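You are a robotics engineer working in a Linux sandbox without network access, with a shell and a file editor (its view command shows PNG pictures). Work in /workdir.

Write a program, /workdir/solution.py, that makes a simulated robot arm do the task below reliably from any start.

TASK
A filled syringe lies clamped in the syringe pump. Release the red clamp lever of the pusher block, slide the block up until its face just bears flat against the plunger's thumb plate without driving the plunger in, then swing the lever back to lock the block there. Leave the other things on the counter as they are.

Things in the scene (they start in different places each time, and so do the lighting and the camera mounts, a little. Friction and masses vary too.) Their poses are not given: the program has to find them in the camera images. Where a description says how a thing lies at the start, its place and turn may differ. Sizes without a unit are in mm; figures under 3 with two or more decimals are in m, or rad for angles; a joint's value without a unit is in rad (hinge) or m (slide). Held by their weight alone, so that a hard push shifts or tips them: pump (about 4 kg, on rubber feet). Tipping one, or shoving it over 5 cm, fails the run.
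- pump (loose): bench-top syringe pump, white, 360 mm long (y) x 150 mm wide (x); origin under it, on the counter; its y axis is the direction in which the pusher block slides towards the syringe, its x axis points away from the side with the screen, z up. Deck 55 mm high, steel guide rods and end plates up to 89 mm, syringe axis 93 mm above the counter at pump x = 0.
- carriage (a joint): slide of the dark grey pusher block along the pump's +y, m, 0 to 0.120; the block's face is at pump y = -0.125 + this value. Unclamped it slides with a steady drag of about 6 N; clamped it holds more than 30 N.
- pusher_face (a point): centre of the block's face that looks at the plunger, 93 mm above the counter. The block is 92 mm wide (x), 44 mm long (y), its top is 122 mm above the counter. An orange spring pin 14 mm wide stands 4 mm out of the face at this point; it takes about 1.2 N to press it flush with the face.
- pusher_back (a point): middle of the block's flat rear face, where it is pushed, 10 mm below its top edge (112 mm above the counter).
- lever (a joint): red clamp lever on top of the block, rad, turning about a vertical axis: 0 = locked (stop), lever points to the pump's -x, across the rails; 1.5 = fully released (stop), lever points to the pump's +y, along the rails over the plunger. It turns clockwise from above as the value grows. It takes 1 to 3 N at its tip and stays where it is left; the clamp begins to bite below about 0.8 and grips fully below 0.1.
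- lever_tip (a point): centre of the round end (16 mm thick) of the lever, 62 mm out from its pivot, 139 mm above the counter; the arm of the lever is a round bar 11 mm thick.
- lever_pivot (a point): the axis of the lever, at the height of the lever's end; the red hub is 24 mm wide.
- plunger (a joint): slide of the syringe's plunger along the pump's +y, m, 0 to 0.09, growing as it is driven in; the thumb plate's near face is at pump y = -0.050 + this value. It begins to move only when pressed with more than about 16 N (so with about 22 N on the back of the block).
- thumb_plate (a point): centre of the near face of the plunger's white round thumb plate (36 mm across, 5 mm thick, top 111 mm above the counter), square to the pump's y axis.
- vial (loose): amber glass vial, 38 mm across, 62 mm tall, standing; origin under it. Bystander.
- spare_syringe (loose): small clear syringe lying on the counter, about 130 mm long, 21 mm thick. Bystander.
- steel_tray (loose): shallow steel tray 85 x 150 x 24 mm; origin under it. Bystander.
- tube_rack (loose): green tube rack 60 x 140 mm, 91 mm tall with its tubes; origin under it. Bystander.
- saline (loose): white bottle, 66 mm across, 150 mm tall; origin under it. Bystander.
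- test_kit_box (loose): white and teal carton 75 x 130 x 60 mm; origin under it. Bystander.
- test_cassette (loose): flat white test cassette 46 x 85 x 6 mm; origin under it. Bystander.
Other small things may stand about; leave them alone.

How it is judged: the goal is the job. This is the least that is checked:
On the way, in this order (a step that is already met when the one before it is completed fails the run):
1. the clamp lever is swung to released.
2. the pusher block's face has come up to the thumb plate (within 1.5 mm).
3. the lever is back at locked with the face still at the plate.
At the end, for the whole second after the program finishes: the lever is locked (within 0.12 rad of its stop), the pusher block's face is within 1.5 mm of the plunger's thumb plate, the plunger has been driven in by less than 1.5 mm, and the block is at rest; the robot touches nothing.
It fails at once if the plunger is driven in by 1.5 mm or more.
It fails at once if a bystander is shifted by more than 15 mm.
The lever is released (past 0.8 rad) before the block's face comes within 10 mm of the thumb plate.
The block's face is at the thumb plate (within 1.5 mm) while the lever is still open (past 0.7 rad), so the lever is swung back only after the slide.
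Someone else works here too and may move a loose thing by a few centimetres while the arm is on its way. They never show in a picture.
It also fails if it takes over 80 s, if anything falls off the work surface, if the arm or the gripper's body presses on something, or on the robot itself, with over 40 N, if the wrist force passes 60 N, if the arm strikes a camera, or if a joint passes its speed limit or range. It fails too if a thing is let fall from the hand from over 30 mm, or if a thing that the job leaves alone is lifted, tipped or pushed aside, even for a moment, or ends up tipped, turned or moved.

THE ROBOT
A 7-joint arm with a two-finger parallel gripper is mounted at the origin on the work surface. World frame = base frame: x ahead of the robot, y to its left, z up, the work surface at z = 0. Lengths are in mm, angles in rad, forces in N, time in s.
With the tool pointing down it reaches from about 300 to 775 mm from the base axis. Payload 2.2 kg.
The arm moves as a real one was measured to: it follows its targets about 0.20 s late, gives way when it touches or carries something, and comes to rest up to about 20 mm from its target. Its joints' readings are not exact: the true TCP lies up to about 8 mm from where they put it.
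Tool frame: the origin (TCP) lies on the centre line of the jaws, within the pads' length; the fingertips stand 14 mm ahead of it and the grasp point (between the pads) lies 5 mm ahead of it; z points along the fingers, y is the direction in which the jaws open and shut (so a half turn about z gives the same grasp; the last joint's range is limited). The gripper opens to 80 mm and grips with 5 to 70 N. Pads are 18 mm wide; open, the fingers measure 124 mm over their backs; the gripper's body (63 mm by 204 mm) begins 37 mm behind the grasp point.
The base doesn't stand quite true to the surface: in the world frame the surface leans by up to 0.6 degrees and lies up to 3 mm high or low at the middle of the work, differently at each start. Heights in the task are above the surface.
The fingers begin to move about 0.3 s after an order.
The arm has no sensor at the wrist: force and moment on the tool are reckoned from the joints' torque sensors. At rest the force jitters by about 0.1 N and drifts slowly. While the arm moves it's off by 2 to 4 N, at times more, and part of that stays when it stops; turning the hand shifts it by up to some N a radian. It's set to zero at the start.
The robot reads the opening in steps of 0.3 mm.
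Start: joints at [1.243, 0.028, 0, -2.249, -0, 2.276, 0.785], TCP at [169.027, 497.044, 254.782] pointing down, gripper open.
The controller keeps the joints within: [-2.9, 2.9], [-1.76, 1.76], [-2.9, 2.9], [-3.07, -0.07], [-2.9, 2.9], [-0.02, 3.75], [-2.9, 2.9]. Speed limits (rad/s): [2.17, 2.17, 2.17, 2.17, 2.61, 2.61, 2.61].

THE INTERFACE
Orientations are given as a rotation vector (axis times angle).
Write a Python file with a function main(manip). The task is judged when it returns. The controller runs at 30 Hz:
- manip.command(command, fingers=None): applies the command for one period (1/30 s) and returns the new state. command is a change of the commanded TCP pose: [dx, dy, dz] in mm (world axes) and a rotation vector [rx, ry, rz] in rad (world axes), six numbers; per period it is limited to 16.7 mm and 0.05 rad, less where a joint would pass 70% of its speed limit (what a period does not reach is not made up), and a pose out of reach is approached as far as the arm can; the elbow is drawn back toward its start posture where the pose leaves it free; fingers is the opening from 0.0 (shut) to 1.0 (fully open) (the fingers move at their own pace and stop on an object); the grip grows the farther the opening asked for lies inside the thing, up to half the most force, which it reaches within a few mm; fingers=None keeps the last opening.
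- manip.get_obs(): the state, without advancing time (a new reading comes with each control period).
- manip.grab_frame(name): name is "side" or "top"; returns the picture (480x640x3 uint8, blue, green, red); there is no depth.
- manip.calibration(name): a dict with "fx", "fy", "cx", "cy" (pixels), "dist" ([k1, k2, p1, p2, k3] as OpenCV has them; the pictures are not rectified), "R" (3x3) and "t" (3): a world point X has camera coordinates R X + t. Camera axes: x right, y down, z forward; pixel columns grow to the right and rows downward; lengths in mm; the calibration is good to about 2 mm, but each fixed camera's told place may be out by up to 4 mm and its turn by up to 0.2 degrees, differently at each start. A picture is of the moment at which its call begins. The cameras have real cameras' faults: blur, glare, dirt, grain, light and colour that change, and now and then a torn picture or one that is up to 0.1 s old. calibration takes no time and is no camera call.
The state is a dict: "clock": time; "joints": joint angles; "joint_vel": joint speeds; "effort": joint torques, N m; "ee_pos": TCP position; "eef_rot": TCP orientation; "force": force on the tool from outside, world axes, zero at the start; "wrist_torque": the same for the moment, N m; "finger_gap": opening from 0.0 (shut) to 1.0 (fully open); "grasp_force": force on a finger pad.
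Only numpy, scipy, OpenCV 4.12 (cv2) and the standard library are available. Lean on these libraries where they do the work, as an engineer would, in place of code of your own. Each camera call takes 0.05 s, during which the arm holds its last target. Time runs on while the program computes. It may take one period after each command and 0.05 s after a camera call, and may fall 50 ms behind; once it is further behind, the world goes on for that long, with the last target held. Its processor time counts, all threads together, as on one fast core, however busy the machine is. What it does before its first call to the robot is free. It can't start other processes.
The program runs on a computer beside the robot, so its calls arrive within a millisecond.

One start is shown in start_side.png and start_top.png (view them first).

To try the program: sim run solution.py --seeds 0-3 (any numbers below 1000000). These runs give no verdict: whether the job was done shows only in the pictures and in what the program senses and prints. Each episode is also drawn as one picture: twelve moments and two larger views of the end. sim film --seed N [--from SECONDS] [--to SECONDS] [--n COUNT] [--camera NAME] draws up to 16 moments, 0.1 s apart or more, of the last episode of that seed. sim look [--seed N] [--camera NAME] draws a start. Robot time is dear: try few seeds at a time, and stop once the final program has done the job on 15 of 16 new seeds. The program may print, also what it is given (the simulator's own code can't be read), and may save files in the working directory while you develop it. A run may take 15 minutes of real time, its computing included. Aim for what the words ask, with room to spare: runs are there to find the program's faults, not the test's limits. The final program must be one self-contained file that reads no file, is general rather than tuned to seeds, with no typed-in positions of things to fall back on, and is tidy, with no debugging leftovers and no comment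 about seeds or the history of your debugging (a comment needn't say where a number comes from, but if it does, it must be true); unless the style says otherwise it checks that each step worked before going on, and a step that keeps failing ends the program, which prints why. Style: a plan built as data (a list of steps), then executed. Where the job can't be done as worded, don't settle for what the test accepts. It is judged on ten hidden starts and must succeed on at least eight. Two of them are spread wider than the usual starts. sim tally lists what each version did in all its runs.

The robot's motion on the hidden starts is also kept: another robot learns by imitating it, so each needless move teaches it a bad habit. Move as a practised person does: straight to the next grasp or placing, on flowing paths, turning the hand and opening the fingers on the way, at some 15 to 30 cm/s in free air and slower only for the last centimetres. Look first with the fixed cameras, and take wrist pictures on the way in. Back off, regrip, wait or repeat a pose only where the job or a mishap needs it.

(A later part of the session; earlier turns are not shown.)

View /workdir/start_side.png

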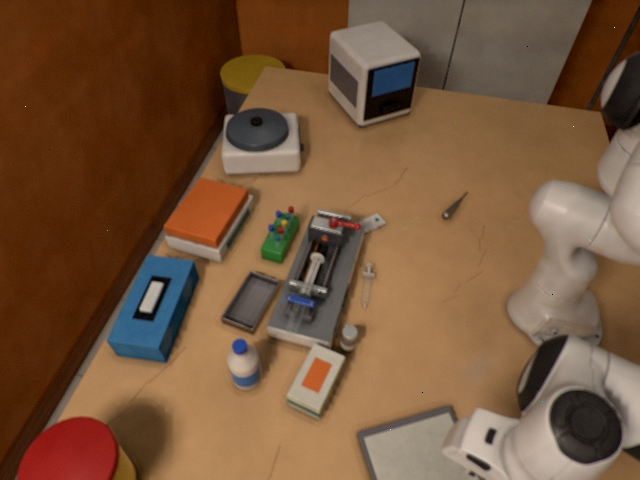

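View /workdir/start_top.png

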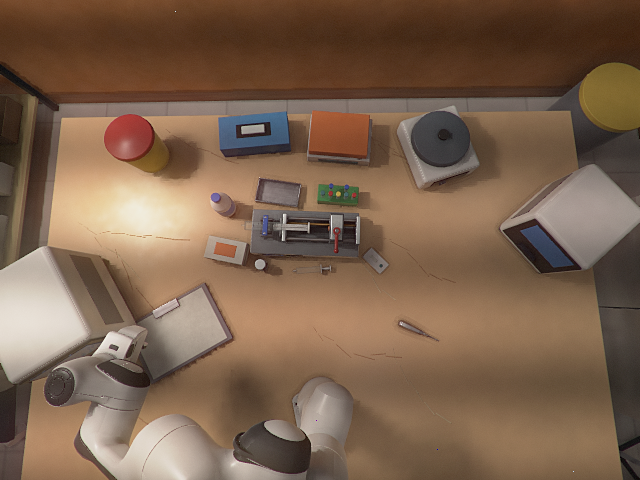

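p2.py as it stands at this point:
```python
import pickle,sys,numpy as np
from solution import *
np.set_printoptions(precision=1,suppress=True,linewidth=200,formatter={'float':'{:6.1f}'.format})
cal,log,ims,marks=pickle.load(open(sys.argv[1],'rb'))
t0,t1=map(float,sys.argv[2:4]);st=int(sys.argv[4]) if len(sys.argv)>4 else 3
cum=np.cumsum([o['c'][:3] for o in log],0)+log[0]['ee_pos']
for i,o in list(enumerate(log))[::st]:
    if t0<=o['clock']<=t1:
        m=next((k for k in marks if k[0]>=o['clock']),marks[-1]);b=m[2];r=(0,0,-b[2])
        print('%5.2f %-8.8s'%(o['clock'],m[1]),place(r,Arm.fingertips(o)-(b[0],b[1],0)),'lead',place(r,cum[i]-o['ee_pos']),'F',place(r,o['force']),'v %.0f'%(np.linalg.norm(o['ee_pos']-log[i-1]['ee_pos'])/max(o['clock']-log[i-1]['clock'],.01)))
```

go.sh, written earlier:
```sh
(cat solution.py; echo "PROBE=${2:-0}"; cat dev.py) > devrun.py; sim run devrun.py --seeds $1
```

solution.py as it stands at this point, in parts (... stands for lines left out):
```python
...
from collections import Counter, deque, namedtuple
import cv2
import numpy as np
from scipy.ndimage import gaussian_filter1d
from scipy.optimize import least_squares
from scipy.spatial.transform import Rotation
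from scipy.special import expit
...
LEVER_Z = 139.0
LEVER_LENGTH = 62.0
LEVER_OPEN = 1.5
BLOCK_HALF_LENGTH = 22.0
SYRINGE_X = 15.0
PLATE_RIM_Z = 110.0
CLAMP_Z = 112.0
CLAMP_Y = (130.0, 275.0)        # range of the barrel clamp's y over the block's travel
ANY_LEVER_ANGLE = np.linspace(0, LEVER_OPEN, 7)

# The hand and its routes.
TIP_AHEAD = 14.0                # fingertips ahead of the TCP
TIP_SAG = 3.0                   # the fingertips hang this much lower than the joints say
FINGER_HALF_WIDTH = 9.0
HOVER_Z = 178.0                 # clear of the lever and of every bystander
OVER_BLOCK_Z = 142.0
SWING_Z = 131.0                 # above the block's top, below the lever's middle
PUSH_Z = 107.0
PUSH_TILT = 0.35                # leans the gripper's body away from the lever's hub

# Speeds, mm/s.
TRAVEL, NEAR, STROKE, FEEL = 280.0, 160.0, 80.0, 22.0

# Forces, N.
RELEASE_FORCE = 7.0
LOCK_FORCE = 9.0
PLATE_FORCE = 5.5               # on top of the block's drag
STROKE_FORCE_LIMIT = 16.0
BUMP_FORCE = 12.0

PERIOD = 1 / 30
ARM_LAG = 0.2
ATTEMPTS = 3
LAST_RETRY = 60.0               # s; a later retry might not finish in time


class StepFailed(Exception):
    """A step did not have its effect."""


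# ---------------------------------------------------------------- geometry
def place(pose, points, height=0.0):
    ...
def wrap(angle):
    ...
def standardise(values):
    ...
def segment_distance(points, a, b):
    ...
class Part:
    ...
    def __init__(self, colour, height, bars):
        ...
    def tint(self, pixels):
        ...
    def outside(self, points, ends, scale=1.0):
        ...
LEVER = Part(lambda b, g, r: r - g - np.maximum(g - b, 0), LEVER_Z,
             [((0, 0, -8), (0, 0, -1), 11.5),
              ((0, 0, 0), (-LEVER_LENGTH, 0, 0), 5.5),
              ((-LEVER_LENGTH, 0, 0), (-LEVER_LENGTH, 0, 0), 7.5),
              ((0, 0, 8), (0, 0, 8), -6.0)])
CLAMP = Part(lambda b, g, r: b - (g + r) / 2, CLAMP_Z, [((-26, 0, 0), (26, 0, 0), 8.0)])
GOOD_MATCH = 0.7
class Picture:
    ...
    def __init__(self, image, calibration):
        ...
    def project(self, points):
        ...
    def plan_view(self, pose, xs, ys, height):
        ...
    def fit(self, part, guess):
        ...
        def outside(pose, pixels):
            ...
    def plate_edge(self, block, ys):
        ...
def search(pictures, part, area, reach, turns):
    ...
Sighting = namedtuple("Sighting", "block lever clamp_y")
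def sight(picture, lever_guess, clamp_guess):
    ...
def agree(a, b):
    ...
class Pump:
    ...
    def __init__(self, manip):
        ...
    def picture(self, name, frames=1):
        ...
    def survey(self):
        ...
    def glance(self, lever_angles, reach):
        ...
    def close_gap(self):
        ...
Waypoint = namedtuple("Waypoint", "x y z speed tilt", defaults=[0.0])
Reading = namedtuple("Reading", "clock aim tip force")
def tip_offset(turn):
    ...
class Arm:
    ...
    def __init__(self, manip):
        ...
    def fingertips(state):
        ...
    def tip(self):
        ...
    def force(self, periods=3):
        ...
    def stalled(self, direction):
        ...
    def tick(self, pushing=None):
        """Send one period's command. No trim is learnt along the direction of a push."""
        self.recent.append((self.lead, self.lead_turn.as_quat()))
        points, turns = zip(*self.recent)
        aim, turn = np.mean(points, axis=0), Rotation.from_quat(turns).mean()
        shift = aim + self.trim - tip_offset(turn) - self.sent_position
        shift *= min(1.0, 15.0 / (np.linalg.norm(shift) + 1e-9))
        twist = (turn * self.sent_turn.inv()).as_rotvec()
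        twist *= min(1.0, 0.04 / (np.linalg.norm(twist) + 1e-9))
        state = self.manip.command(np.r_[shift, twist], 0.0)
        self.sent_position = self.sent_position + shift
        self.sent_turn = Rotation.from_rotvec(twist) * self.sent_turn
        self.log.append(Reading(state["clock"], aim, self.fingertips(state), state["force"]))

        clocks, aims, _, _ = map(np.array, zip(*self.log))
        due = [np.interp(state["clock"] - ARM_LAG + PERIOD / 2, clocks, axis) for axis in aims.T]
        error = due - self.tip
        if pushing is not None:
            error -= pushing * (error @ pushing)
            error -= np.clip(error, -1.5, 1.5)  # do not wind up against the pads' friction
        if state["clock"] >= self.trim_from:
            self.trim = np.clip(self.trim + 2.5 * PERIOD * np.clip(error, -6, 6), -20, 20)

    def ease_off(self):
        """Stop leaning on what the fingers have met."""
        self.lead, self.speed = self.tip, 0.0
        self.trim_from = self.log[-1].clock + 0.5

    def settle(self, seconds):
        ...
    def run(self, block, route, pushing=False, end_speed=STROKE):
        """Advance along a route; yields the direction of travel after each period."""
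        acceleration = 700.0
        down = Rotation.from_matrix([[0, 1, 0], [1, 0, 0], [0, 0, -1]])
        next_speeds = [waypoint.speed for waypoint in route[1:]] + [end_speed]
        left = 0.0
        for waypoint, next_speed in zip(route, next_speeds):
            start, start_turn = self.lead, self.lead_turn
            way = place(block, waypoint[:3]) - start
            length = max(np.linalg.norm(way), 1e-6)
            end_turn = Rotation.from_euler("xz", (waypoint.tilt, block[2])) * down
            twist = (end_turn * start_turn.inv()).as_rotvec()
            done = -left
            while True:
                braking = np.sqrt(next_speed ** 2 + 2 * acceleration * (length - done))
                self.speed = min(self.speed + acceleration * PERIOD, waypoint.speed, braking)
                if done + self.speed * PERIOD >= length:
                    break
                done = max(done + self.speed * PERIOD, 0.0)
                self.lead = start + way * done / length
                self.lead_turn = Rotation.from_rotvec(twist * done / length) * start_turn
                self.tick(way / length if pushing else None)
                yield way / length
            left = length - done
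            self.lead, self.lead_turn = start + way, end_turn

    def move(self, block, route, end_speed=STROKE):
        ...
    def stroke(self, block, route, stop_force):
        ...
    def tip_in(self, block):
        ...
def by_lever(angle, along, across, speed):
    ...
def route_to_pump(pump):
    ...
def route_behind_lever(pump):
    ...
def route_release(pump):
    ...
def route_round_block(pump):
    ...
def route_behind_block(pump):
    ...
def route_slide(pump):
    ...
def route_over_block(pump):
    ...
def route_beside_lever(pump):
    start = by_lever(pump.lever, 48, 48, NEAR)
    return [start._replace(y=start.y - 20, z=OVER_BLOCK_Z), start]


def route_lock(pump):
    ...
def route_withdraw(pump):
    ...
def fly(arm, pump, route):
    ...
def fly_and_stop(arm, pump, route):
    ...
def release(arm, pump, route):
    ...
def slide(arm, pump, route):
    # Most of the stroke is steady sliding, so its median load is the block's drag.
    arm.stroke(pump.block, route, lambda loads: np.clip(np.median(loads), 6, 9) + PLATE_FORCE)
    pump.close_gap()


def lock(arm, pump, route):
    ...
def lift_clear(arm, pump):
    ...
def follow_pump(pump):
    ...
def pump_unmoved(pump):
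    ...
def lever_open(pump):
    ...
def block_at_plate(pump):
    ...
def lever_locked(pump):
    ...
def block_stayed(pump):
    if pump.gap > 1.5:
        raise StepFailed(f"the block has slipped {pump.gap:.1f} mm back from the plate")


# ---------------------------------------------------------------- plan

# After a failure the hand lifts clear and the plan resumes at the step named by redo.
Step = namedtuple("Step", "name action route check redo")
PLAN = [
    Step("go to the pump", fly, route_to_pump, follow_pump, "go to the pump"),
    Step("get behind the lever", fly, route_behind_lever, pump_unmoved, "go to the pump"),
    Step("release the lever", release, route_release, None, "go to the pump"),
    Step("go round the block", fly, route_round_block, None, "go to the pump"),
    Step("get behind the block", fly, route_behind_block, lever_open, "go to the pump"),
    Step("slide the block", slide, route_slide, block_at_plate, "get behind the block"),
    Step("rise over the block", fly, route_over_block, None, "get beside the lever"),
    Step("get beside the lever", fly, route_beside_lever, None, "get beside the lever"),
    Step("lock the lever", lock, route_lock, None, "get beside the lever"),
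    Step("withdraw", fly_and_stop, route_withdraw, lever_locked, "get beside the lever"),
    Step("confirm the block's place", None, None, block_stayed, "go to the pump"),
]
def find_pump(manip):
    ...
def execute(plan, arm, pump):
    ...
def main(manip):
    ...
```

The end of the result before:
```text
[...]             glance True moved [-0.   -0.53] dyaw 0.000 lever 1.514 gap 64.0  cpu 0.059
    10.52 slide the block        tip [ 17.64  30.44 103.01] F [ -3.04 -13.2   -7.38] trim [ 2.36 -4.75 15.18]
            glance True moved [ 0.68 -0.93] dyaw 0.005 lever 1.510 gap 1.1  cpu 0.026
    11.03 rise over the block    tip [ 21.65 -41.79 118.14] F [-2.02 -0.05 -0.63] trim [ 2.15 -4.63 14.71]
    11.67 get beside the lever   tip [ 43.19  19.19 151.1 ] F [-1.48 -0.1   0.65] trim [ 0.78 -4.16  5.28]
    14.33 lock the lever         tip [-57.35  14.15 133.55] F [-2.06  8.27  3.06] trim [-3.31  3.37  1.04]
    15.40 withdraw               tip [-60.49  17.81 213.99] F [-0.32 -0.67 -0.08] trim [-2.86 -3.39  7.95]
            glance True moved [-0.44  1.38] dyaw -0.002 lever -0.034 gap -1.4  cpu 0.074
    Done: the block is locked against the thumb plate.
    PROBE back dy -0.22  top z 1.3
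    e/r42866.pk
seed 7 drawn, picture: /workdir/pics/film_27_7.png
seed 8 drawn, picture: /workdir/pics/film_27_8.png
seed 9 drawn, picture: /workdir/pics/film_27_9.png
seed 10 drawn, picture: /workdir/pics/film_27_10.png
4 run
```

```bash
cd /workdir; cat > p4.py <<'E'
import pickle,sys,numpy as np
from solution import *
rows=[]
for f in sys.argv[1:]:
    cal,log,ims,marks=pickle.load(open(f,'rb'))
    top=[i[2] for i in ims if i[0]=='top'];b0=marks[0][2]
    ys=np.arange(30,290,.25);xs=np.arange(50,-20,-.25)
    T=[Picture(np.median(t,0).astype(np.uint8),cal['top']).plan_view(b0,xs,ys,105) for t in (top[:3],top[-3:])]
    rows.append(np.vstack(T))
cv2.imwrite('pics/z.png',np.vstack([np.hstack(rows[i:i+2]) for i in range(0,len(rows),2)]))
E
python3 p4.py e/r14998.pk e/r45984.pk e/r3657.pk e/r42866.pk; python3 p2.py e/r42866.pk 7.6 14.4 | cut -c1-110
```

View /workdir/pics/z.png

```text
 7.63 get behi [ -21.2  -54.1  140.2] lead [  26.6   -3.2  -19.8] F [  -0.6   -0.7    0.6] v 119
 7.73 get behi [ -12.8  -53.5  131.5] lead [  25.5   -4.1  -18.2] F [   0.2   -0.1    1.1] v 123
 7.88 slide th [  -1.3  -51.7  118.6] lead [  20.6   -4.1  -11.3] F [  -2.6   -2.0    1.4] v 109
 7.98 slide th [   4.7  -51.8  111.7] lead [  18.3    1.7   -7.0] F [  -0.9   -0.7   -0.1] v 84
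 8.08 slide th [  10.0  -50.4  106.8] lead [  13.7    8.6   -2.1] F [  -1.1   -0.8    0.1] v 70
 8.18 slide th [  13.8  -45.9  103.7] lead [  10.0   12.2    1.2] F [   0.3   -0.3    1.3] v 70
 8.28 slide th [  15.9  -38.3  102.7] lead [   8.0   12.7    2.9] F [  -0.7   -0.5    0.6] v 83
 8.38 slide th [  16.8  -33.7  102.6] lead [   7.0   16.2    3.7] F [  -4.5   -5.9    0.8] v 20
 8.48 slide th [  16.9  -32.4  102.5] lead [   6.8   22.9    4.6] F [  -5.3   -6.2    2.2] v 16
 8.58 slide th [  17.3  -29.0  102.3] lead [   6.3   27.5    5.6] F [  -5.0   -7.3    3.6] v 44
 8.68 slide th [  17.6  -22.6  102.2] lead [   5.7   29.1    6.5] F [  -6.8   -7.5    0.3] v 72
 8.78 slide th [  17.7  -14.5  102.2] lead [   5.3   28.9    7.4] F [  -6.7   -9.1   -0.4] v 83
 8.88 slide th [  17.7   -6.1  102.2] lead [   5.0   28.4    8.2] F [  -5.2   -7.4    1.0] v 83
 8.98 slide th [  17.8    2.0  102.3] lead [   4.7   25.9    8.9] F [  -4.0   -7.8    1.1] v 79
 9.08 slide th [  17.8    9.3  102.3] lead [   4.4   21.4    9.7] F [  -3.9   -7.8   -0.6] v 68
 9.18 slide th [  17.8   14.9  102.4] lead [   4.1   18.0   10.4] F [  -4.2   -7.4   -2.6] v 49
 9.28 slide th [  17.8   18.5  102.5] lead [   3.8   16.5   11.1] F [  -4.0   -5.9   -4.4] v 31
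 9.38 slide th [  17.8   20.9  102.5] lead [   3.6   16.2   11.8] F [  -2.1   -6.9   -4.6] v 22
 9.48 slide th [  17.8   23.0  102.6] lead [   3.3   16.2   12.5] F [  -2.2   -6.4   -4.5] v 21
 9.58 slide th [  17.8   25.2  102.6] lead [   3.0   16.2   13.1] F [  -3.0   -6.4   -5.0] v 22
 9.68 slide th [  17.8   27.2  102.7] lead [   2.7   16.3   13.8] F [  -3.3   -6.7   -3.7] v 18
 9.78 slide th [  17.7   28.8  102.7] lead [   2.5   16.8   14.5] F [  -3.2   -7.8   -3.6] v 16
 9.88 slide th [  17.7   29.9  102.8] lead [   2.2   17.8   15.1] F [  -4.7   -8.9   -3.5] v 4
 9.98 slide th [  17.7   30.0  102.8] lead [   2.0   19.8   15.7] F [  -3.6   -9.8   -3.7] v 1
10.08 slide th [  17.7   30.1  102.8] lead [   1.8   21.8   16.3] F [  -4.3  -10.4   -4.5] v 1
10.18 slide th [  17.7   30.2  102.9] lead [   1.5   23.9   16.9] F [  -3.7  -11.6   -5.6] v 1
10.28 slide th [  17.7   30.3  102.9] lead [   1.3   25.9   17.5] F [  -2.9  -11.7   -5.9] v 1
10.38 slide th [  17.7   30.4  103.0] lead [   1.1   27.9   18.2] F [  -3.2  -12.2   -6.2] v 1
10.48 slide th [  17.6   30.4  103.0] lead [   0.8   29.9   18.7] F [  -2.9  -13.3   -7.4] v 1
10.63 rise ove [  16.8  -32.7  103.1] lead [   1.7   19.1   18.1] F [  -2.3  -14.3   -7.9] v 1
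10.73 rise ove [  16.8  -33.3  103.1] lead [   3.5   -0.4   18.7] F [  -1.3   -7.2   -6.9] v 7
10.83 rise ove [  17.0  -34.4  104.2] lead [   4.9  -10.0   22.3] F [  -2.1   -1.1   -0.9] v 27
10.93 rise ove [  18.6  -36.8  109.8] lead [   7.1  -10.3   25.0] F [  -1.5    1.0   -0.9] v 80
11.03 rise ove [  21.7  -41.8  118.1] lead [  11.3   -5.1   28.5] F [  -2.7   -2.5   -2.9] v 109
11.13 get besi [  26.4  -46.9  128.0] lead [  12.6    5.6   26.8] F [  -0.7    0.6   -0.1] v 126
11.23 get besi [  32.3  -48.1  138.9] lead [   9.3   20.3   17.2] F [  -0.8   -3.4   -0.1] v 126
11.33 get besi [  36.9  -40.1  147.6] lead [   5.9   29.0    6.5] F [   0.2   -2.0    0.9] v 147
11.43 get besi [  39.4  -23.7  151.5] lead [   4.8   28.7    0.6] F [  -0.8   -2.0    2.0] v 191
11.53 get besi [  41.8   -4.6  151.8] lead [   3.8   25.0   -1.9] F [  -1.0    1.0   -1.6] v 198
11.63 get besi [  43.0   13.5  151.4] lead [   3.3   20.5   -6.6] F [  -1.9    0.5    1.7] v 181
11.73 lock the [  43.2   29.9  150.0] lead [   2.0   13.3  -12.0] F [  -0.8   -1.0    0.6] v 163
11.83 lock the [  42.6   43.6  146.3] lead [  -2.4    1.9  -12.0] F [  -2.2   -0.8    1.3] v 134
11.93 lock the [  40.3   51.8  140.5] lead [  -8.0   -7.5   -7.7] F [  -0.2    0.8   -1.1] v 89
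12.03 lock the [  36.1   52.9  134.8] lead [ -11.6   -9.5   -3.3] F [   0.5    1.3   -0.1] v 72
12.13 lock the [  31.4   50.0  129.4] lead [ -14.9   -6.9    1.8] F [  -0.6    0.5   -0.3] v 79
12.23 lock the [  25.8   47.4  125.1] lead [ -17.2   -3.5    6.6] F [   1.2   -1.8   -0.3] v 73
12.33 lock the [  20.6   46.7  123.7] lead [ -20.0   -1.8    9.2] F [   3.5   -0.9   -0.7] v 39
12.43 lock the [  15.7   46.9  124.6] lead [ -23.2   -1.7    9.7] F [   3.6   -1.0   -1.5] v 57
12.53 lock the [   9.4   46.9  125.7] lead [ -24.9   -2.0    9.8] F [   1.7    0.1   -2.6] v 69
12.63 lock the [   2.1   46.9  127.5] lead [ -25.6   -3.4    8.8] F [   3.2   -0.3   -0.7] v 77
12.73 lock the [  -5.7   46.7  129.6] lead [ -25.6   -5.8    7.0] F [   2.6    0.2   -0.3] v 82
12.83 lock the [ -13.8   46.1  131.1] lead [ -24.9   -8.8    5.5] F [   1.5   -0.1    1.1] v 83
12.93 lock the [ -21.9   44.5  132.3] lead [ -23.5  -11.9    4.3] F [   3.6    0.8   -0.4] v 82
13.03 lock the [ -27.3   40.1  133.2] lead [ -23.9  -13.4    3.4] F [   3.2    0.0    0.1] v 74
13.13 lock the [ -32.7   35.2  133.9] lead [ -23.6  -14.5    2.5] F [   4.7    1.1    0.9] v 73
13.23 lock the [ -38.5   31.2  134.5] lead [ -20.8  -15.0    1.4] F [   3.9    1.3    2.0] v 73
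13.33 lock the [ -45.7   28.2  134.5] lead [ -15.3  -14.6    0.9] F [   1.1    2.1    1.2] v 77
13.43 lock the [ -51.5   25.9  134.5] lead [ -10.3  -14.7    0.5] F [   1.6    3.0   -0.1] v 53
13.53 lock the [ -54.8   23.8  134.1] lead [  -7.0  -14.8    0.4] F [   1.7    4.1    2.1] v 33
13.63 lock the [ -56.1   21.7  133.8] lead [  -5.4  -14.8    0.3] F [   0.7    2.2    1.7] v 22
13.73 lock the [ -56.5   19.7  133.7] lead [  -4.6  -15.0    0.1] F [   0.4    3.2    2.5] v 19
13.83 lock the [ -56.9   18.0  133.7] lead [  -3.8  -15.3   -0.2] F [   0.9    2.5    3.6] v 17
13.93 lock the [ -57.1   16.3  133.6] lead [  -3.0  -15.7   -0.5] F [   0.6    2.8    3.6] v 17
14.03 lock the [ -57.3   14.6  133.6] lead [  -2.1  -16.0   -0.6] F [  -0.2    3.5    3.6] v 17
14.13 lock the [ -57.3   14.2  133.6] lead [  -1.5  -17.7   -0.9] F [  -0.8    6.8    3.6] v 0
14.23 lock the [ -57.3   14.2  133.6] lead [  -0.8  -19.7   -1.2] F [  -1.1    7.4    3.1] v 1
14.33 lock the [ -57.3   14.2  133.6] lead [  -0.1  -21.7   -1.4] F [  -2.5    9.0    3.2] v 1
```

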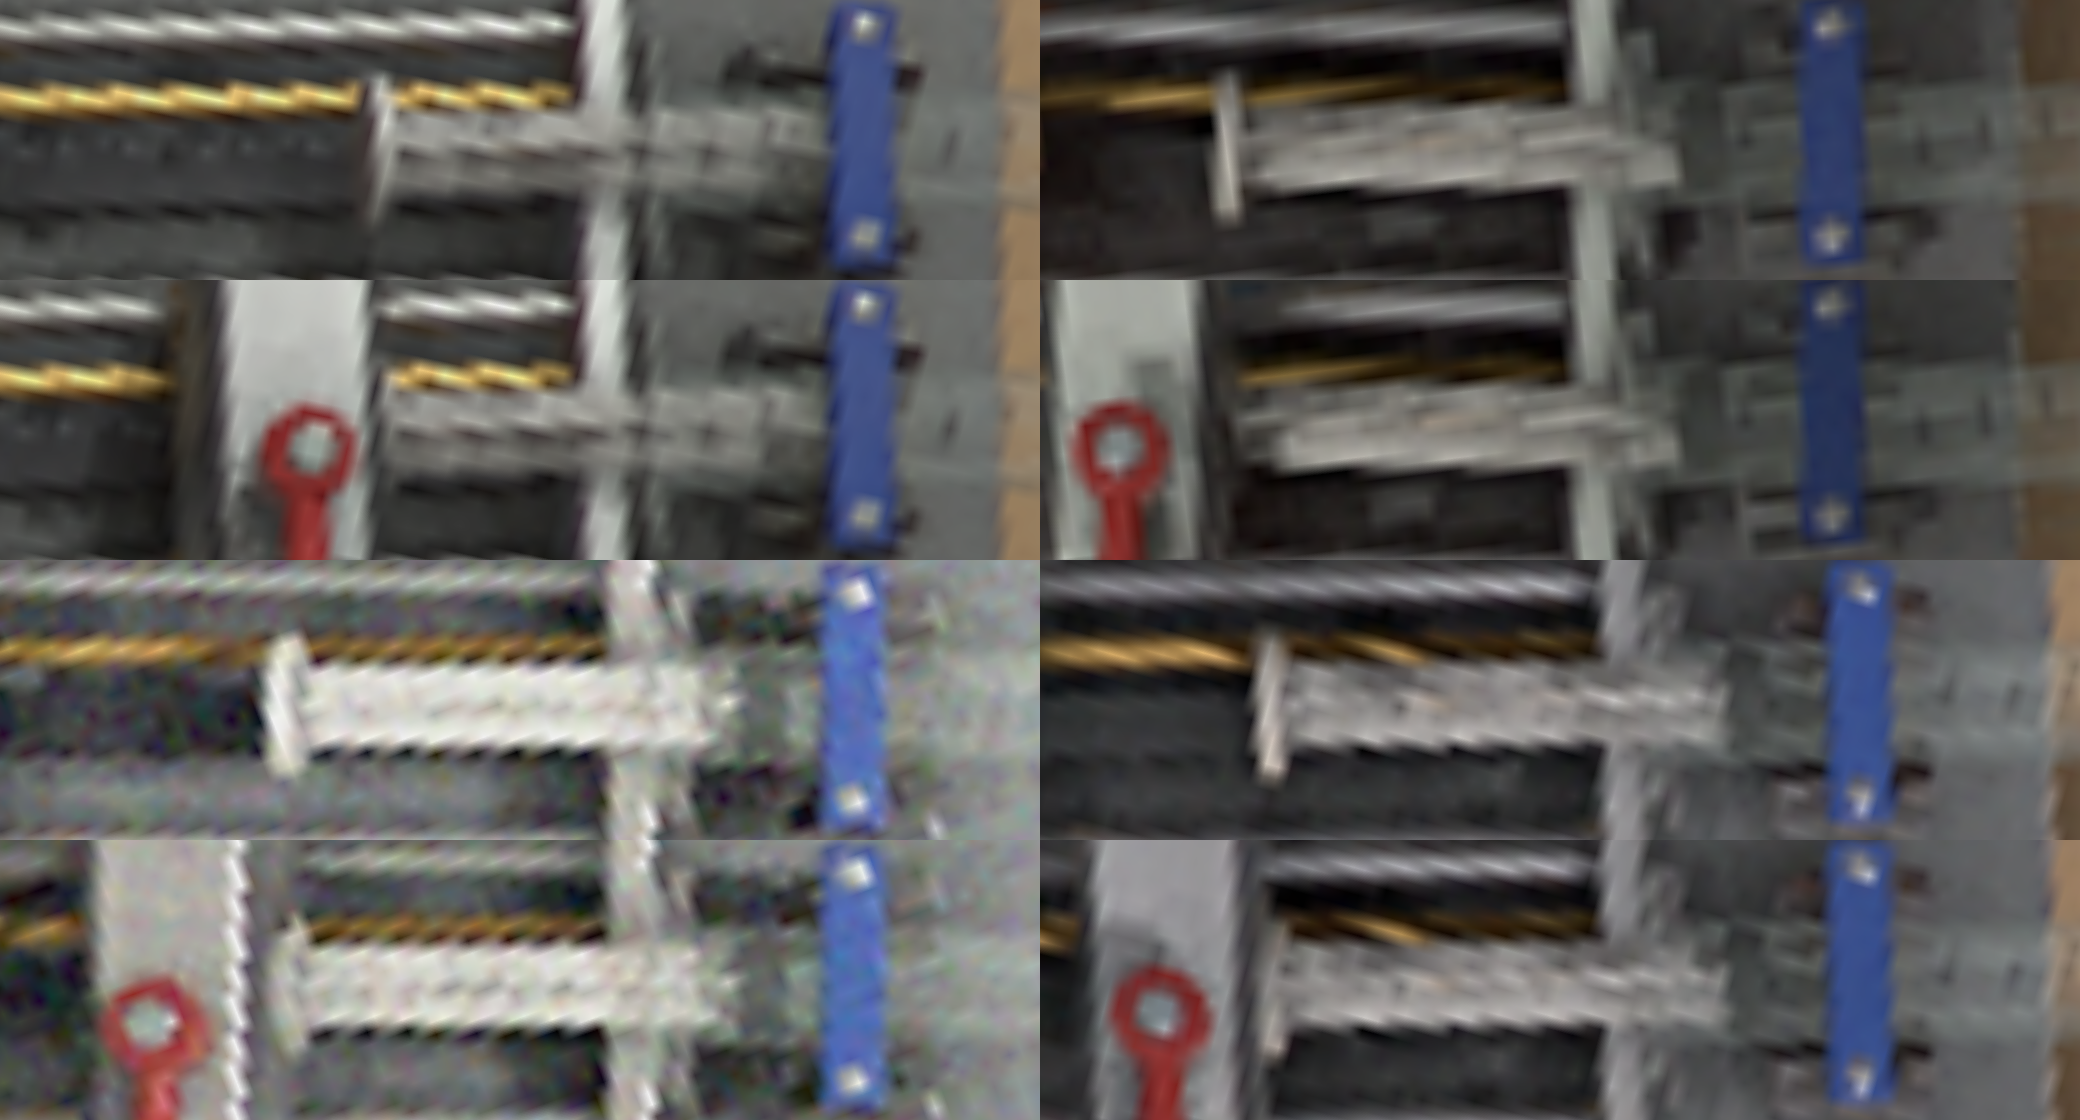

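```bash
cd /workdir; python3 - <<'E'
s=open('solution.py').read()
def rep(a,b):
    global s
    assert s.count(a)==1,a
    s=s.replace(a,b)
rep("self.trim + 2.5 * PERIOD * np.clip(error, -6, 6), -20, 20)","self.trim + TRIM_RATE * PERIOD * np.clip(error, -6, 6), -20, 20)")
rep("ARM_LAG = 0.2\n","ARM_LAG = 0.2\nTRIM_RATE = 1.6                 # 1/s\nACCELERATION = 700.0\n")
rep("        acceleration = 700.0\n","")
s=s.replace("2 * acceleration","2 * ACCELERATION").replace("+ acceleration","+ ACCELERATION")
rep('''        self.trim_from = self.log[-1].clock + 0.5
''','''        self.hold_trim(0.5)
''')
rep('''    def ease_off(self):''','''    def hold_trim(self, seconds=np.inf):
        self.trim_from = self.log[-1].clock + seconds

    def ease_off(self):''')
rep('''    # Most of the stroke is steady''','''    arm.hold_trim()     # the pads stick to the block, so steering them would only load it sideways
    # Most of the stroke is steady''')
rep("SWING_Z = 131.0 ","SWING_Z = 130.0 ")
rep("OVER_BLOCK_Z = 142.0","OVER_BLOCK_Z = 140.0")
rep("PUSH_Z = 107.0","PUSH_Z = 108.0")
rep('''    start = by_lever(pump.lever, 48, 48, NEAR)
    return [start._replace(y=start.y - 20, z=OVER_BLOCK_Z), start]''','''    start = by_lever(pump.lever, 48, 48, STROKE)
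    return [start._replace(y=start.y - 22, z=OVER_BLOCK_Z - 4, speed=NEAR), start]''')
rep("if pump.gap > 1.5:","if pump.gap > 2:")
open('solution.py','w').write(s)
E
cat > fault.py <<'E'

# injected faults
_n=Counter()
def _inject(name,fn):
    i=[s.name for s in PLAN].index(name);st=PLAN[i]
    def act(arm,pump,route):
        _n[name]+=1
        return fn(st,arm,pump,route) if _n[name]==1 else st.action(arm,pump,route)
    PLAN[i]=st._replace(action=act)
def shifted(st,arm,pump,route):
    pump.block=pump.block+(20,28,0.08); st.action(arm,pump,route)
def short_rel(st,arm,pump,route):
    try: st.action(arm,pump,route[:8])
    except StepFailed: pump.lever=LEVER_OPEN
def short_slide(st,arm,pump,route):
    try: st.action(arm,pump,[route[0]._replace(y=route[0].y-5)])
    except StepFailed: pump.close_gap()
def short_lock(st,arm,pump,route):
    try: st.action(arm,pump,route[:10])
    except StepFailed: pump.lever=0.
_inject("get behind the lever",shifted);_inject("release the lever",short_rel);_inject("slide the block",short_slide);_inject("lock the lever",short_lock)
E
(cat solution.py; echo PROBE=1; cat dev.py fault.py) > devfault.py; sim run devfault.py --seeds 11-12; bash go.sh 13-16 1
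```

```text
seed 11: ran (44.8 s, 0.12 s of it while the program computed)
  peaks (forces smoothed over 0.04 s; joint_speed as a share of its limit): {'wrist_N': 18.71, 'joint_speed': 0.48}
  printed:
    survey [ 459.76 -163.83   -0.33] [-5.1  -1.79 -0.  ] lever 0.001 gap 105.5
     3.15 go to the pump         tip [-103.02   11.33  187.12] F [-0.11 -1.1   0.59] trim [ 2.7  -7.62 -2.68]
            glance True moved [ 0.04 -0.28] dyaw 0.003 lever -0.024 gap 106.1  cpu 0.063
     4.00 get behind the lever   tip [-54.32 -36.7  153.67] F [ 1.   -0.06  1.91] trim [ 7.57 -9.8  -4.47]
            glance True moved [-12.67 -30.79] dyaw -0.080 lever -0.034 gap 104.9  cpu 0.108
    get behind the lever: the pump has been moved
            glance True moved [-0.02 -0.15] dyaw 0.000 lever -0.026 gap 104.9  cpu 0.038
     5.85 go to the pump         tip [-37.58 -21.32 190.91] F [ 2.24 -1.55  0.67] trim [ 0.07 -3.23 -0.46]
            glance True moved [-0.21 -0.63] dyaw -0.001 lever -0.027 gap 105.5  cpu 0.059
     6.50 get behind the lever   tip [-59.97 -38.51 157.61] F [0.13 0.19 1.09] trim [ 0.37 -3.65 -1.04]
            glance True moved [0.14 1.51] dyaw -0.001 lever -0.035 gap 104.2  cpu 0.049
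     7.45 release the lever      tip [-55.76   5.56 129.46] F [ 0.73 -3.94  1.28] trim [ 2.29 -3.68 -2.33]
     8.18 go round the block     tip [-48.21  15.44 133.24] F [1.15 0.22 0.97] trim [ 3.84 -1.99  0.2 ]
     8.92 get behind the block   tip [ -7.29 -56.22 128.57] F [ 0.14 -2.56  0.34] trim [ 8.07 -5.02 -2.48]
            glance True moved [-0.55 -1.87] dyaw -0.001 lever 0.734 gap 105.9  cpu 0.158
    get behind the block: the lever stands at 0.73 rad, short of released
            glance True moved [0.22 0.16] dyaw -0.001 lever 0.732 gap 105.8  cpu 0.038
    11.47 go to the pump         tip [-36.97 -20.4  186.53] F [ 1.4  -1.83  0.11] trim [-3.99 -0.34  5.31]
            glance True moved [-0.1  -0.22] dyaw 0.001 lever 0.748 gap 105.9  cpu 0.062
    12.12 get behind the lever   tip [-73.39  11.16 160.75] F [ 0.39 -0.52  1.86] trim [-1.82 -0.81  2.62]
            glance True moved [ 0.4  -1.49] dyaw 0.003 lever 0.764 gap 107.6  cpu 0.071
    14.00 release the lever      tip [-16.19  43.72 130.59] F [-5.82 -1.35  2.72] trim [-1.26 -1.45 -1.27]
    14.73 go round the block     tip [-43.66  18.18 133.99] F [0.39 0.44 1.8 ] trim [-3.41 -2.34  1.29]
    15.50 get behind the block   tip [-11.48 -55.97 128.56] F [-0.75 -2.58 -0.49] trim [ 2.04 -4.7  -0.94]
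            glance True moved [-0.26  2.46] dyaw -0.001 lever 1.504 gap 105.0  cpu 0.079
    17.08 slide the block        tip [ 13.86  26.43 104.99] F [ -3.83 -10.09   3.57] trim [ 2.04 -4.7  -0.94]
            glance True moved [  0.5  -42.72] dyaw 0.001 lever 1.507 gap 42.7  cpu 0.056
    slide the block: the block is 43 mm short of the plate
            glance True moved [-0.01 11.96] dyaw -0.003 lever 1.501 gap 30.6  cpu 0.070
    20.12 get behind the block   tip [-15.76 -54.97 127.97] F [-0.45 -1.83 -0.4 ] trim [ 0.35 -3.72  0.14]
            glance True moved [-0.    0.41] dyaw 0.002 lever 1.501 gap 30.3  cpu 0.083
    22.40 slide the block        tip [  8.19  -0.56 108.52] F [ -4.96 -14.56   4.73] trim [ 0.35 -3.72  0.14]
            glance True moved [ 0.04 -0.81] dyaw 0.001 lever 1.521 gap 0.9  cpu 0.028
    22.95 rise over the block    tip [ 13.57 -39.65 111.35] F [ 0.08 -3.08 -0.91] trim [ 0.65 -3.97  0.51]
    23.72 get beside the lever   tip [ 39.13  33.36 140.93] F [0.3  0.04 1.7 ] trim [ 3.55 -4.59  2.16]
    24.95 lock the lever         tip [-15.62  45.98 128.94] F [ 4.41 -0.31 -0.36] trim [ 2.3  -0.89  3.91]
    26.42 withdraw               tip [-57.72  16.64 216.9 ] F [ 0.54 -0.7   0.58] trim [-6.28 -1.72  7.04]
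            glance True moved [0.02 1.21] dyaw -0.001 lever 0.296 gap -1.0  cpu 0.158
    withdraw: the lever stands at 0.30 rad, short of locked
            glance True moved [ 0.02 -0.11] dyaw 0.008 lever 0.305 gap -1.2  cpu 0.036
    29.03 get beside the lever   tip [-37.42  37.16 142.89] F [ 0.83 -1.81  0.79] trim [ 6.84 -1.13 -1.59]
    30.53 lock the lever         tip [-47.9   17.22 127.41] F [ 4.17  7.89 -1.33] trim [-0.07 -0.11  3.2 ]
    31.60 withdraw               tip [-59.84  18.01 213.01] F [ 1.17 -1.32  1.1 ] trim [-3.12 -1.71  7.49]
            glance True moved [ 0.03 -0.18] dyaw -0.006 lever -0.000 gap -0.8  cpu 0.081
    Done: the block is locked against the thumb plate.
    PROBE back dy -0.07  top z -2.2
    e/r1911.pk
seed 12: ran (43.41 s, 0.14 s of it while the program computed)
  peaks (forces smoothed over 0.04 s; joint_speed as a share of its limit): {'wrist_N': 21.39, 'joint_speed': 0.52}
  printed:
    survey [483.36 -39.88  -0.22] [-1.01  1.13 -0.01] lever -0.004 gap 71.0
     2.83 go to the pump         tip [-105.01   10.61  188.32] F [-2.25  0.35  0.18] trim [ 1.23 -3.37 -1.49]
            glance True moved [ 0.22 -0.11] dyaw 0.001 lever 0.031 gap 71.1  cpu 0.052
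     3.71 get behind the lever   tip [-59.92 -32.89 150.99] F [-1.42  0.32  0.3 ] trim [ 8.25 -4.98 -4.25]
            glance True moved [-15.78 -30.26] dyaw -0.079 lever 0.021 gap 70.7  cpu 0.123
    get behind the lever: the pump has been moved
            glance True moved [-0.03 -0.09] dyaw -0.000 lever 0.037 gap 70.8  cpu 0.033
     5.56 go to the pump         tip [-38.9  -20.75 188.92] F [-1.7  -0.4   0.26] trim [ 0.25 -3.1  -2.56]
            glance True moved [-0.14  0.05] dyaw -0.001 lever 0.034 gap 70.9  cpu 0.071
     6.21 get behind the lever   tip [-62.03 -34.98 155.97] F [-2.67 -0.28  0.31] trim [ 0.06 -3.33 -0.78]
            glance True moved [ 0.16 -0.14] dyaw 0.000 lever 0.044 gap 71.0  cpu 0.055
     7.09 release the lever      tip [-59.77   2.5  129.06] F [-3.41 -2.69  0.32] trim [ 3.38 -3.77 -2.14]
     7.86 go round the block     tip [-48.39  14.86 133.81] F [-2.43  1.03  0.32] trim [ 5.34 -1.89  0.67]
     8.62 get behind the block   tip [ -5.16 -56.37 128.09] F [-2.93 -0.08  0.51] trim [ 8.13 -2.61 -1.39]
            glance True moved [-1.43  1.51] dyaw -0.006 lever 0.765 gap 69.6  cpu 0.184
    get behind the block: the lever stands at 0.76 rad, short of released
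            glance True moved [0.11 0.12] dyaw 0.001 lever 0.756 gap 69.5  cpu 0.037
    11.21 go to the pump         tip [-37.13 -19.25 186.67] F [-1.64 -2.11 -0.8 ] trim [-3.91 -0.72  5.21]
            glance True moved [-0.03  0.01] dyaw -0.000 lever 0.757 gap 69.4  cpu 0.060
    11.86 get behind the lever   tip [-72.49  10.41 160.13] F [-1.8  -0.4   0.85] trim [-1.53 -0.59  2.29]
            glance True moved [0.02 0.05] dyaw 0.000 lever 0.757 gap 69.4  cpu 0.065
    13.71 release the lever      tip [-18.12  42.19 130.73] F [-9.52 -3.65  4.24] trim [-1.06  1.44 -1.25]
    14.41 go round the block     tip [-44.91  24.75 132.92] F [-2.54  1.19  0.18] trim [-2.8  -0.01  0.99]
    15.14 get behind the block   tip [-14.21 -56.62 130.98] F [-2.95 -0.58 -0.69] trim [ 0.95 -1.97 -0.16]
            glance True moved [-0.04  0.44] dyaw -0.000 lever 1.511 gap 68.9  cpu 0.077
    16.26 slide the block        tip [  8.86  -8.07 107.11] F [-2.33 -7.33 -0.2 ] trim [ 0.95 -1.97 -0.16]
            glance True moved [  0.08 -36.44] dyaw 0.002 lever 1.509 gap 36.3  cpu 0.079
    slide the block: the block is 36 mm short of the plate
            glance True moved [-0.03 10.97] dyaw 0.001 lever 1.516 gap 25.6  cpu 0.102
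    19.23 get behind the block   tip [-14.77 -55.98 127.39] F [-2.77  0.31 -0.  ] trim [ 1.86 -3.05 -0.44]
            glance True moved [-0.19  0.46] dyaw -0.001 lever 1.512 gap 24.9  cpu 0.079
    21.27 slide the block        tip [  8.81  -6.21 108.38] F [ -5.41 -11.63   0.88] trim [ 1.86 -3.05 -0.44]
            glance True moved [0.13 4.53] dyaw 0.001 lever 1.506 gap -4.5  cpu 0.053
    21.81 rise over the block    tip [ 13.15 -41.32 110.6 ] F [-3.76  0.75 -1.2 ] trim [ 2.11 -3.07 -0.14]
    22.57 get beside the lever   tip [ 38.04  33.21 140.89] F [-1.59 -0.41 -0.8 ] trim [ 5.   -3.45  1.06]
    23.81 lock the lever         tip [-15.91  46.04 128.67] F [ 2.3   1.56 -1.19] trim [3.35 0.02 3.98]
    25.27 withdraw               tip [-56.34  15.82 216.03] F [-2.14 -0.55 -0.57] trim [-5.45 -4.38  6.85]
            glance True moved [1.61 0.73] dyaw 0.009 lever 0.370 gap -0.8  cpu 0.176
    withdraw: the lever stands at 0.37 rad, short of locked
            glance True moved [0.13 0.29] dyaw 0.001 lever 0.366 gap -1.1  cpu 0.036
    27.93 get beside the lever   tip [-34.68  38.12 140.86] F [-2.68 -1.41 -0.52] trim [ 5.18  0.56 -2.25]
    30.02 lock the lever         tip [-52.09  11.13 128.51] F [-0.74  9.51 -3.2 ] trim [0.71 0.53 3.78]
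    31.12 withdraw               tip [-57.94  18.71 213.52] F [-2.78  0.03  0.78] trim [-1.31 -1.87  7.94]
            glance True moved [-2.21 -1.54] dyaw -0.013 lever -0.005 gap 0.5  cpu 0.071
    Done: the block is locked against the thumb plate.
    PROBE back dy -0.03  top z 1.5
    e/r26561.pk
seed 11 drawn, picture: /workdir/pics/film_29_11.png
seed 12 drawn, picture: /workdir/pics/film_29_12.png
2 run
seed 13: ran (28.41 s, 0.14 s of it while the program computed)
  peaks (forces smoothed over 0.04 s; joint_speed as a share of its limit): {'wrist_N': 15.19, 'joint_speed': 0.4}
  printed:
    survey [ 510.55 -127.49   -0.16] [ 3.13 -0.58 -0.  ] lever 0.008 gap 108.5
     3.14 go to the pump         tip [-101.5    17.93  187.28] F [2.06 0.88 0.38] trim [ 4.19 -5.75 -3.58]
            glance True moved [-0.01  0.  ] dyaw 0.001 lever -0.035 gap 108.5  cpu 0.072
     3.83 get behind the lever   tip [-55.76 -38.26 150.52] F [1.73 0.44 0.34] trim [ 8.83 -7.31 -4.72]
            glance True moved [0.02 0.11] dyaw -0.000 lever -0.031 gap 108.4  cpu 0.055
     5.88 release the lever      tip [-19.33  42.61 130.85] F [-5.13 -0.63  4.32] trim [ 5.92 -2.64 -0.19]
     6.58 go round the block     tip [-36.17  17.   134.06] F [1.62 1.45 0.04] trim [ 3.68 -2.49  2.05]
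     7.31 get behind the block   tip [ -9.56 -52.98 130.7 ] F [ 1.71 -0.88  0.8 ] trim [ 6.75 -1.62 -0.05]
            glance True moved [-0.14 -0.31] dyaw -0.001 lever 1.512 gap 108.7  cpu 0.081
    10.46 slide the block        tip [ 18.3   76.06 104.78] F [ -3.78 -14.33   3.75] trim [ 6.75 -1.62 -0.05]
            glance True moved [0.7  0.47] dyaw 0.008 lever 1.503 gap -0.5  cpu 0.019
    10.97 rise over the block    tip [ 22.86 -39.28 108.78] F [ 1.82 -0.29 -0.1 ] trim [ 6.54 -1.7   0.24]
    11.74 get beside the lever   tip [ 40.36  34.54 139.3 ] F [1.25 0.01 0.92] trim [ 3.51 -4.02  3.41]
    14.41 lock the lever         tip [-53.14  14.38 132.65] F [3.87 9.51 1.34] trim [-5.21  1.07  2.09]
    15.47 withdraw               tip [-62.17  17.49 212.66] F [2.03 0.94 1.29] trim [-3.58 -2.04  6.68]
            glance True moved [-0.4   0.01] dyaw -0.003 lever -0.004 gap 0.0  cpu 0.063
    Done: the block is locked against the thumb plate.
    PROBE back dy -0.09  top z 0.4
    e/r7249.pk
seed 14: ran (28.27 s, 0.13 s of it while the program computed)
  peaks (forces smoothed over 0.04 s; joint_speed as a share of its limit): {'wrist_N': 13.14, 'joint_speed': 0.4}
  printed:
    survey [604.78 -99.86   0.26] [-2.14  2.59 -0.  ] lever 0.004 gap 76.0
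     3.31 go to the pump         tip [-81.63  24.29 185.55] F [ 0.56  1.26 -1.12] trim [ 7.35 -3.14 -5.41]
            glance True moved [0.1  0.05] dyaw 0.000 lever -0.002 gap 75.9  cpu 0.047
     3.96 get behind the lever   tip [-55.37 -34.16 148.43] F [ 0.25  1.54 -0.04] trim [10.29 -2.99 -3.12]
            glance True moved [-0.25  1.08] dyaw -0.001 lever -0.009 gap 74.8  cpu 0.067
     6.11 release the lever      tip [-21.86  43.27 128.11] F [-6.63 -4.28 -1.46] trim [2.36 2.42 3.75]
     6.81 go round the block     tip [-42.46  18.56 138.21] F [ 0.12  1.62 -1.3 ] trim [0.41 0.47 5.11]
     7.54 get behind the block   tip [ -9.44 -49.97 126.66] F [-0.09  1.41 -1.4 ] trim [ 6.99 -1.13 -0.54]
            glance True moved [-0.21 -0.02] dyaw -0.001 lever 1.507 gap 74.9  cpu 0.070
    10.36 slide the block        tip [ 18.07  39.61 103.28] F [ -2.59 -11.79  -0.55] trim [ 6.99 -1.13 -0.54]
            glance True moved [0.34 3.35] dyaw 0.002 lever 1.502 gap -3.4  cpu 0.024
    10.84 rise over the block    tip [ 21.53 -42.53 108.88] F [-1.07  1.99 -2.11] trim [ 6.99 -1.13 -0.54]
    11.61 get beside the lever   tip [ 53.71  33.99 132.32] F [ 0.36  0.82 -0.48] trim [ 0.94 -4.13  4.46]
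    14.54 lock the lever         tip [-56.45   8.   132.61] F [ 5.25  9.55 -1.86] trim [-6.01 -1.98  2.67]
    15.68 withdraw               tip [-61.39  17.57 213.7 ] F [-0.62  0.35 -0.32] trim [-3.77 -2.37  7.07]
            glance True moved [ 0.21 -1.69] dyaw 0.002 lever -0.001 gap 1.6  cpu 0.062
    Done: the block is locked against the thumb plate.
    PROBE back dy -0.13  top z 1.0
    e/r34244.pk
seed 15: ran (27.37 s, 0.07 s of it while the program computed)
  peaks (forces smoothed over 0.04 s; joint_speed as a share of its limit): {'wrist_N': 15.34, 'joint_speed': 0.42}
  printed:
    survey [487.57 -88.02  -0.31] [ 2.31 -2.27 -0.01] lever 0.001 gap 62.0
     2.90 go to the pump         tip [-103.62    3.49  187.31] F [-1.09 -0.16  2.08] trim [ 2.55 -4.64 -2.47]
            glance True moved [ 0.05 -0.1 ] dyaw 0.001 lever 0.027 gap 62.1  cpu 0.048
     3.55 get behind the lever   tip [-59.68 -34.87 153.78] F [-1.61 -0.98  3.18] trim [ 7.54 -6.26 -4.07]
            glance True moved [-0.06  0.52] dyaw -0.000 lever 0.032 gap 61.5  cpu 0.057
     5.63 release the lever      tip [-14.99  41.64 128.31] F [-8.4  -2.25  5.07] trim [ 7.38 -0.27 -3.15]
     6.37 go round the block     tip [-36.4   22.21 130.72] F [-1.    1.54  1.14] trim [ 4.82 -1.11 -0.59]
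     7.10 get behind the block   tip [-10.32 -56.04 131.06] F [-0.24 -0.58  2.75] trim [ 5.17 -1.88 -0.16]
            glance True moved [-0.45  0.43] dyaw -0.002 lever 1.525 gap 61.1  cpu 0.096
     9.42 slide the block        tip [ 13.55  27.57 107.48] F [ -5.4  -13.25   4.79] trim [ 5.17 -1.88 -0.16]
            glance True moved [ 1.41 -0.34] dyaw 0.010 lever 1.529 gap 0.3  cpu 0.022
     9.93 rise over the block    tip [ 18.38 -40.22 111.37] F [-1.68 -0.82  1.37] trim [ 5.13 -1.94  0.03]
    10.70 get beside the lever   tip [ 40.05  32.94 140.63] F [-0.61  0.24  1.45] trim [ 4.71 -3.98  1.65]
    13.50 lock the lever         tip [-54.06  14.55 132.27] F [0.95 8.96 1.52] trim [-3.57  3.73  2.83]
    14.57 withdraw               tip [-61.4   19.39 213.29] F [-1.21  0.31  2.52] trim [-2.52 -1.17  7.19]
            glance True moved [-0.17  1.41] dyaw -0.000 lever 0.021 gap -1.5  cpu 0.073
    Done: the block is locked against the thumb plate.
    PROBE back dy -0.21  top z -2.3
    e/r7722.pk
seed 16: ran (33.64 s, 0.09 s of it while the program computed)
  peaks (forces smoothed over 0.04 s; joint_speed as a share of its limit): {'wrist_N': 16.14, 'joint_speed': 0.46}
  printed:
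    survey [ 510.81 -199.56   -0.1 ] [-3.96  2.56 -0.  ] lever 0.000 gap 55.5
     3.42 go to the pump         tip [-92.46  19.45 186.7 ] F [-0.53  0.    0.57] trim [ 6.24 -8.95 -4.81]
            glance True moved [ 0.42 -0.2 ] dyaw -0.000 lever -0.023 gap 55.9  cpu 0.066
     4.08 get behind the lever   tip [-54.22 -37.85 150.58] F [ 0.06  0.05 -0.72] trim [ 9.09 -8.94 -4.86]
            glance True moved [-0.32  1.01] dyaw 0.001 lever -0.031 gap 55.0  cpu 0.055
     5.36 release the lever      tip [-42.45  11.07 123.33] F [ -7.79 -12.02   3.7 ] trim [ 2.01 -2.91  2.24]
     6.06 go round the block     tip [-44.56  16.27 133.36] F [ 1.12  1.86 -0.56] trim [ 1.14 -1.09  4.48]
     6.79 get behind the block   tip [ -9.33 -52.83 129.65] F [ 0.03 -0.17 -0.43] trim [ 6.9  -3.72  0.15]
            glance True moved [-0.46 -0.19] dyaw -0.001 lever 0.879 gap 55.5  cpu 0.168
    get behind the block: the lever stands at 0.88 rad, short of released
            glance True moved [0.66 0.56] dyaw 0.001 lever 0.869 gap 55.0  cpu 0.035
     9.34 go to the pump         tip [-35.47 -19.21 186.05] F [ 0.98 -1.58  0.82] trim [-4.71 -0.51  5.87]
            glance True moved [-0.23 -0.31] dyaw -0.000 lever 0.875 gap 55.1  cpu 0.057
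     9.99 get behind the lever   tip [-71.99  22.04 159.53] F [ 0.13 -0.83  0.36] trim [-3.4  -0.88  3.64]
            glance True moved [ 0.12 -0.43] dyaw -0.001 lever 0.876 gap 55.3  cpu 0.051
    11.68 release the lever      tip [-20.72  44.06 131.51] F [-7.09 -0.88  2.81] trim [-2.07 -4.57 -0.54]
    12.38 go round the block     tip [-45.03  14.78 133.95] F [-0.45  0.85 -0.72] trim [-3.55 -4.61  1.7 ]
    13.11 get behind the block   tip [-13.09 -55.01 127.19] F [ 0.43 -0.8  -1.24] trim [ 3.07 -4.88 -1.72]
            glance True moved [-0.11  1.47] dyaw 0.001 lever 1.507 gap 54.2  cpu 0.062
    16.02 slide the block        tip [ 16.7   26.41 103.91] F [ -2.31 -11.92   1.28] trim [ 3.07 -4.88 -1.72]
            glance True moved [0.18 1.3 ] dyaw 0.002 lever 1.501 gap -1.3  cpu 0.026
    16.57 rise over the block    tip [ 19.51 -39.34 109.05] F [-0.3   0.3  -2.56] trim [ 3.03 -5.01 -1.24]
    17.34 get beside the lever   tip [ 49.4   34.75 132.97] F [-0.47  0.46 -0.2 ] trim [-0.44 -4.83  3.6 ]
    19.81 lock the lever         tip [-53.19  17.9  132.59] F [5.51 8.94 1.33] trim [-8.33 -0.06  2.62]
    20.84 withdraw               tip [-63.61  17.36 213.27] F [-0.1  -1.23  0.23] trim [-4.5  -1.45  6.73]
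            glance True moved [-0.42 -0.58] dyaw 0.000 lever -0.023 gap 0.6  cpu 0.065
    Done: the block is locked against the thumb plate.
    PROBE back dy -0.12  top z 3.7
    e/r7736.pk
seed 13 drawn, picture: /workdir/pics/film_33_13.png
seed 14 drawn, picture: /workdir/pics/film_33_14.png
seed 15 drawn, picture: /workdir/pics/film_33_15.png
seed 16 drawn, picture: /workdir/pics/film_33_16.png
4 run
```

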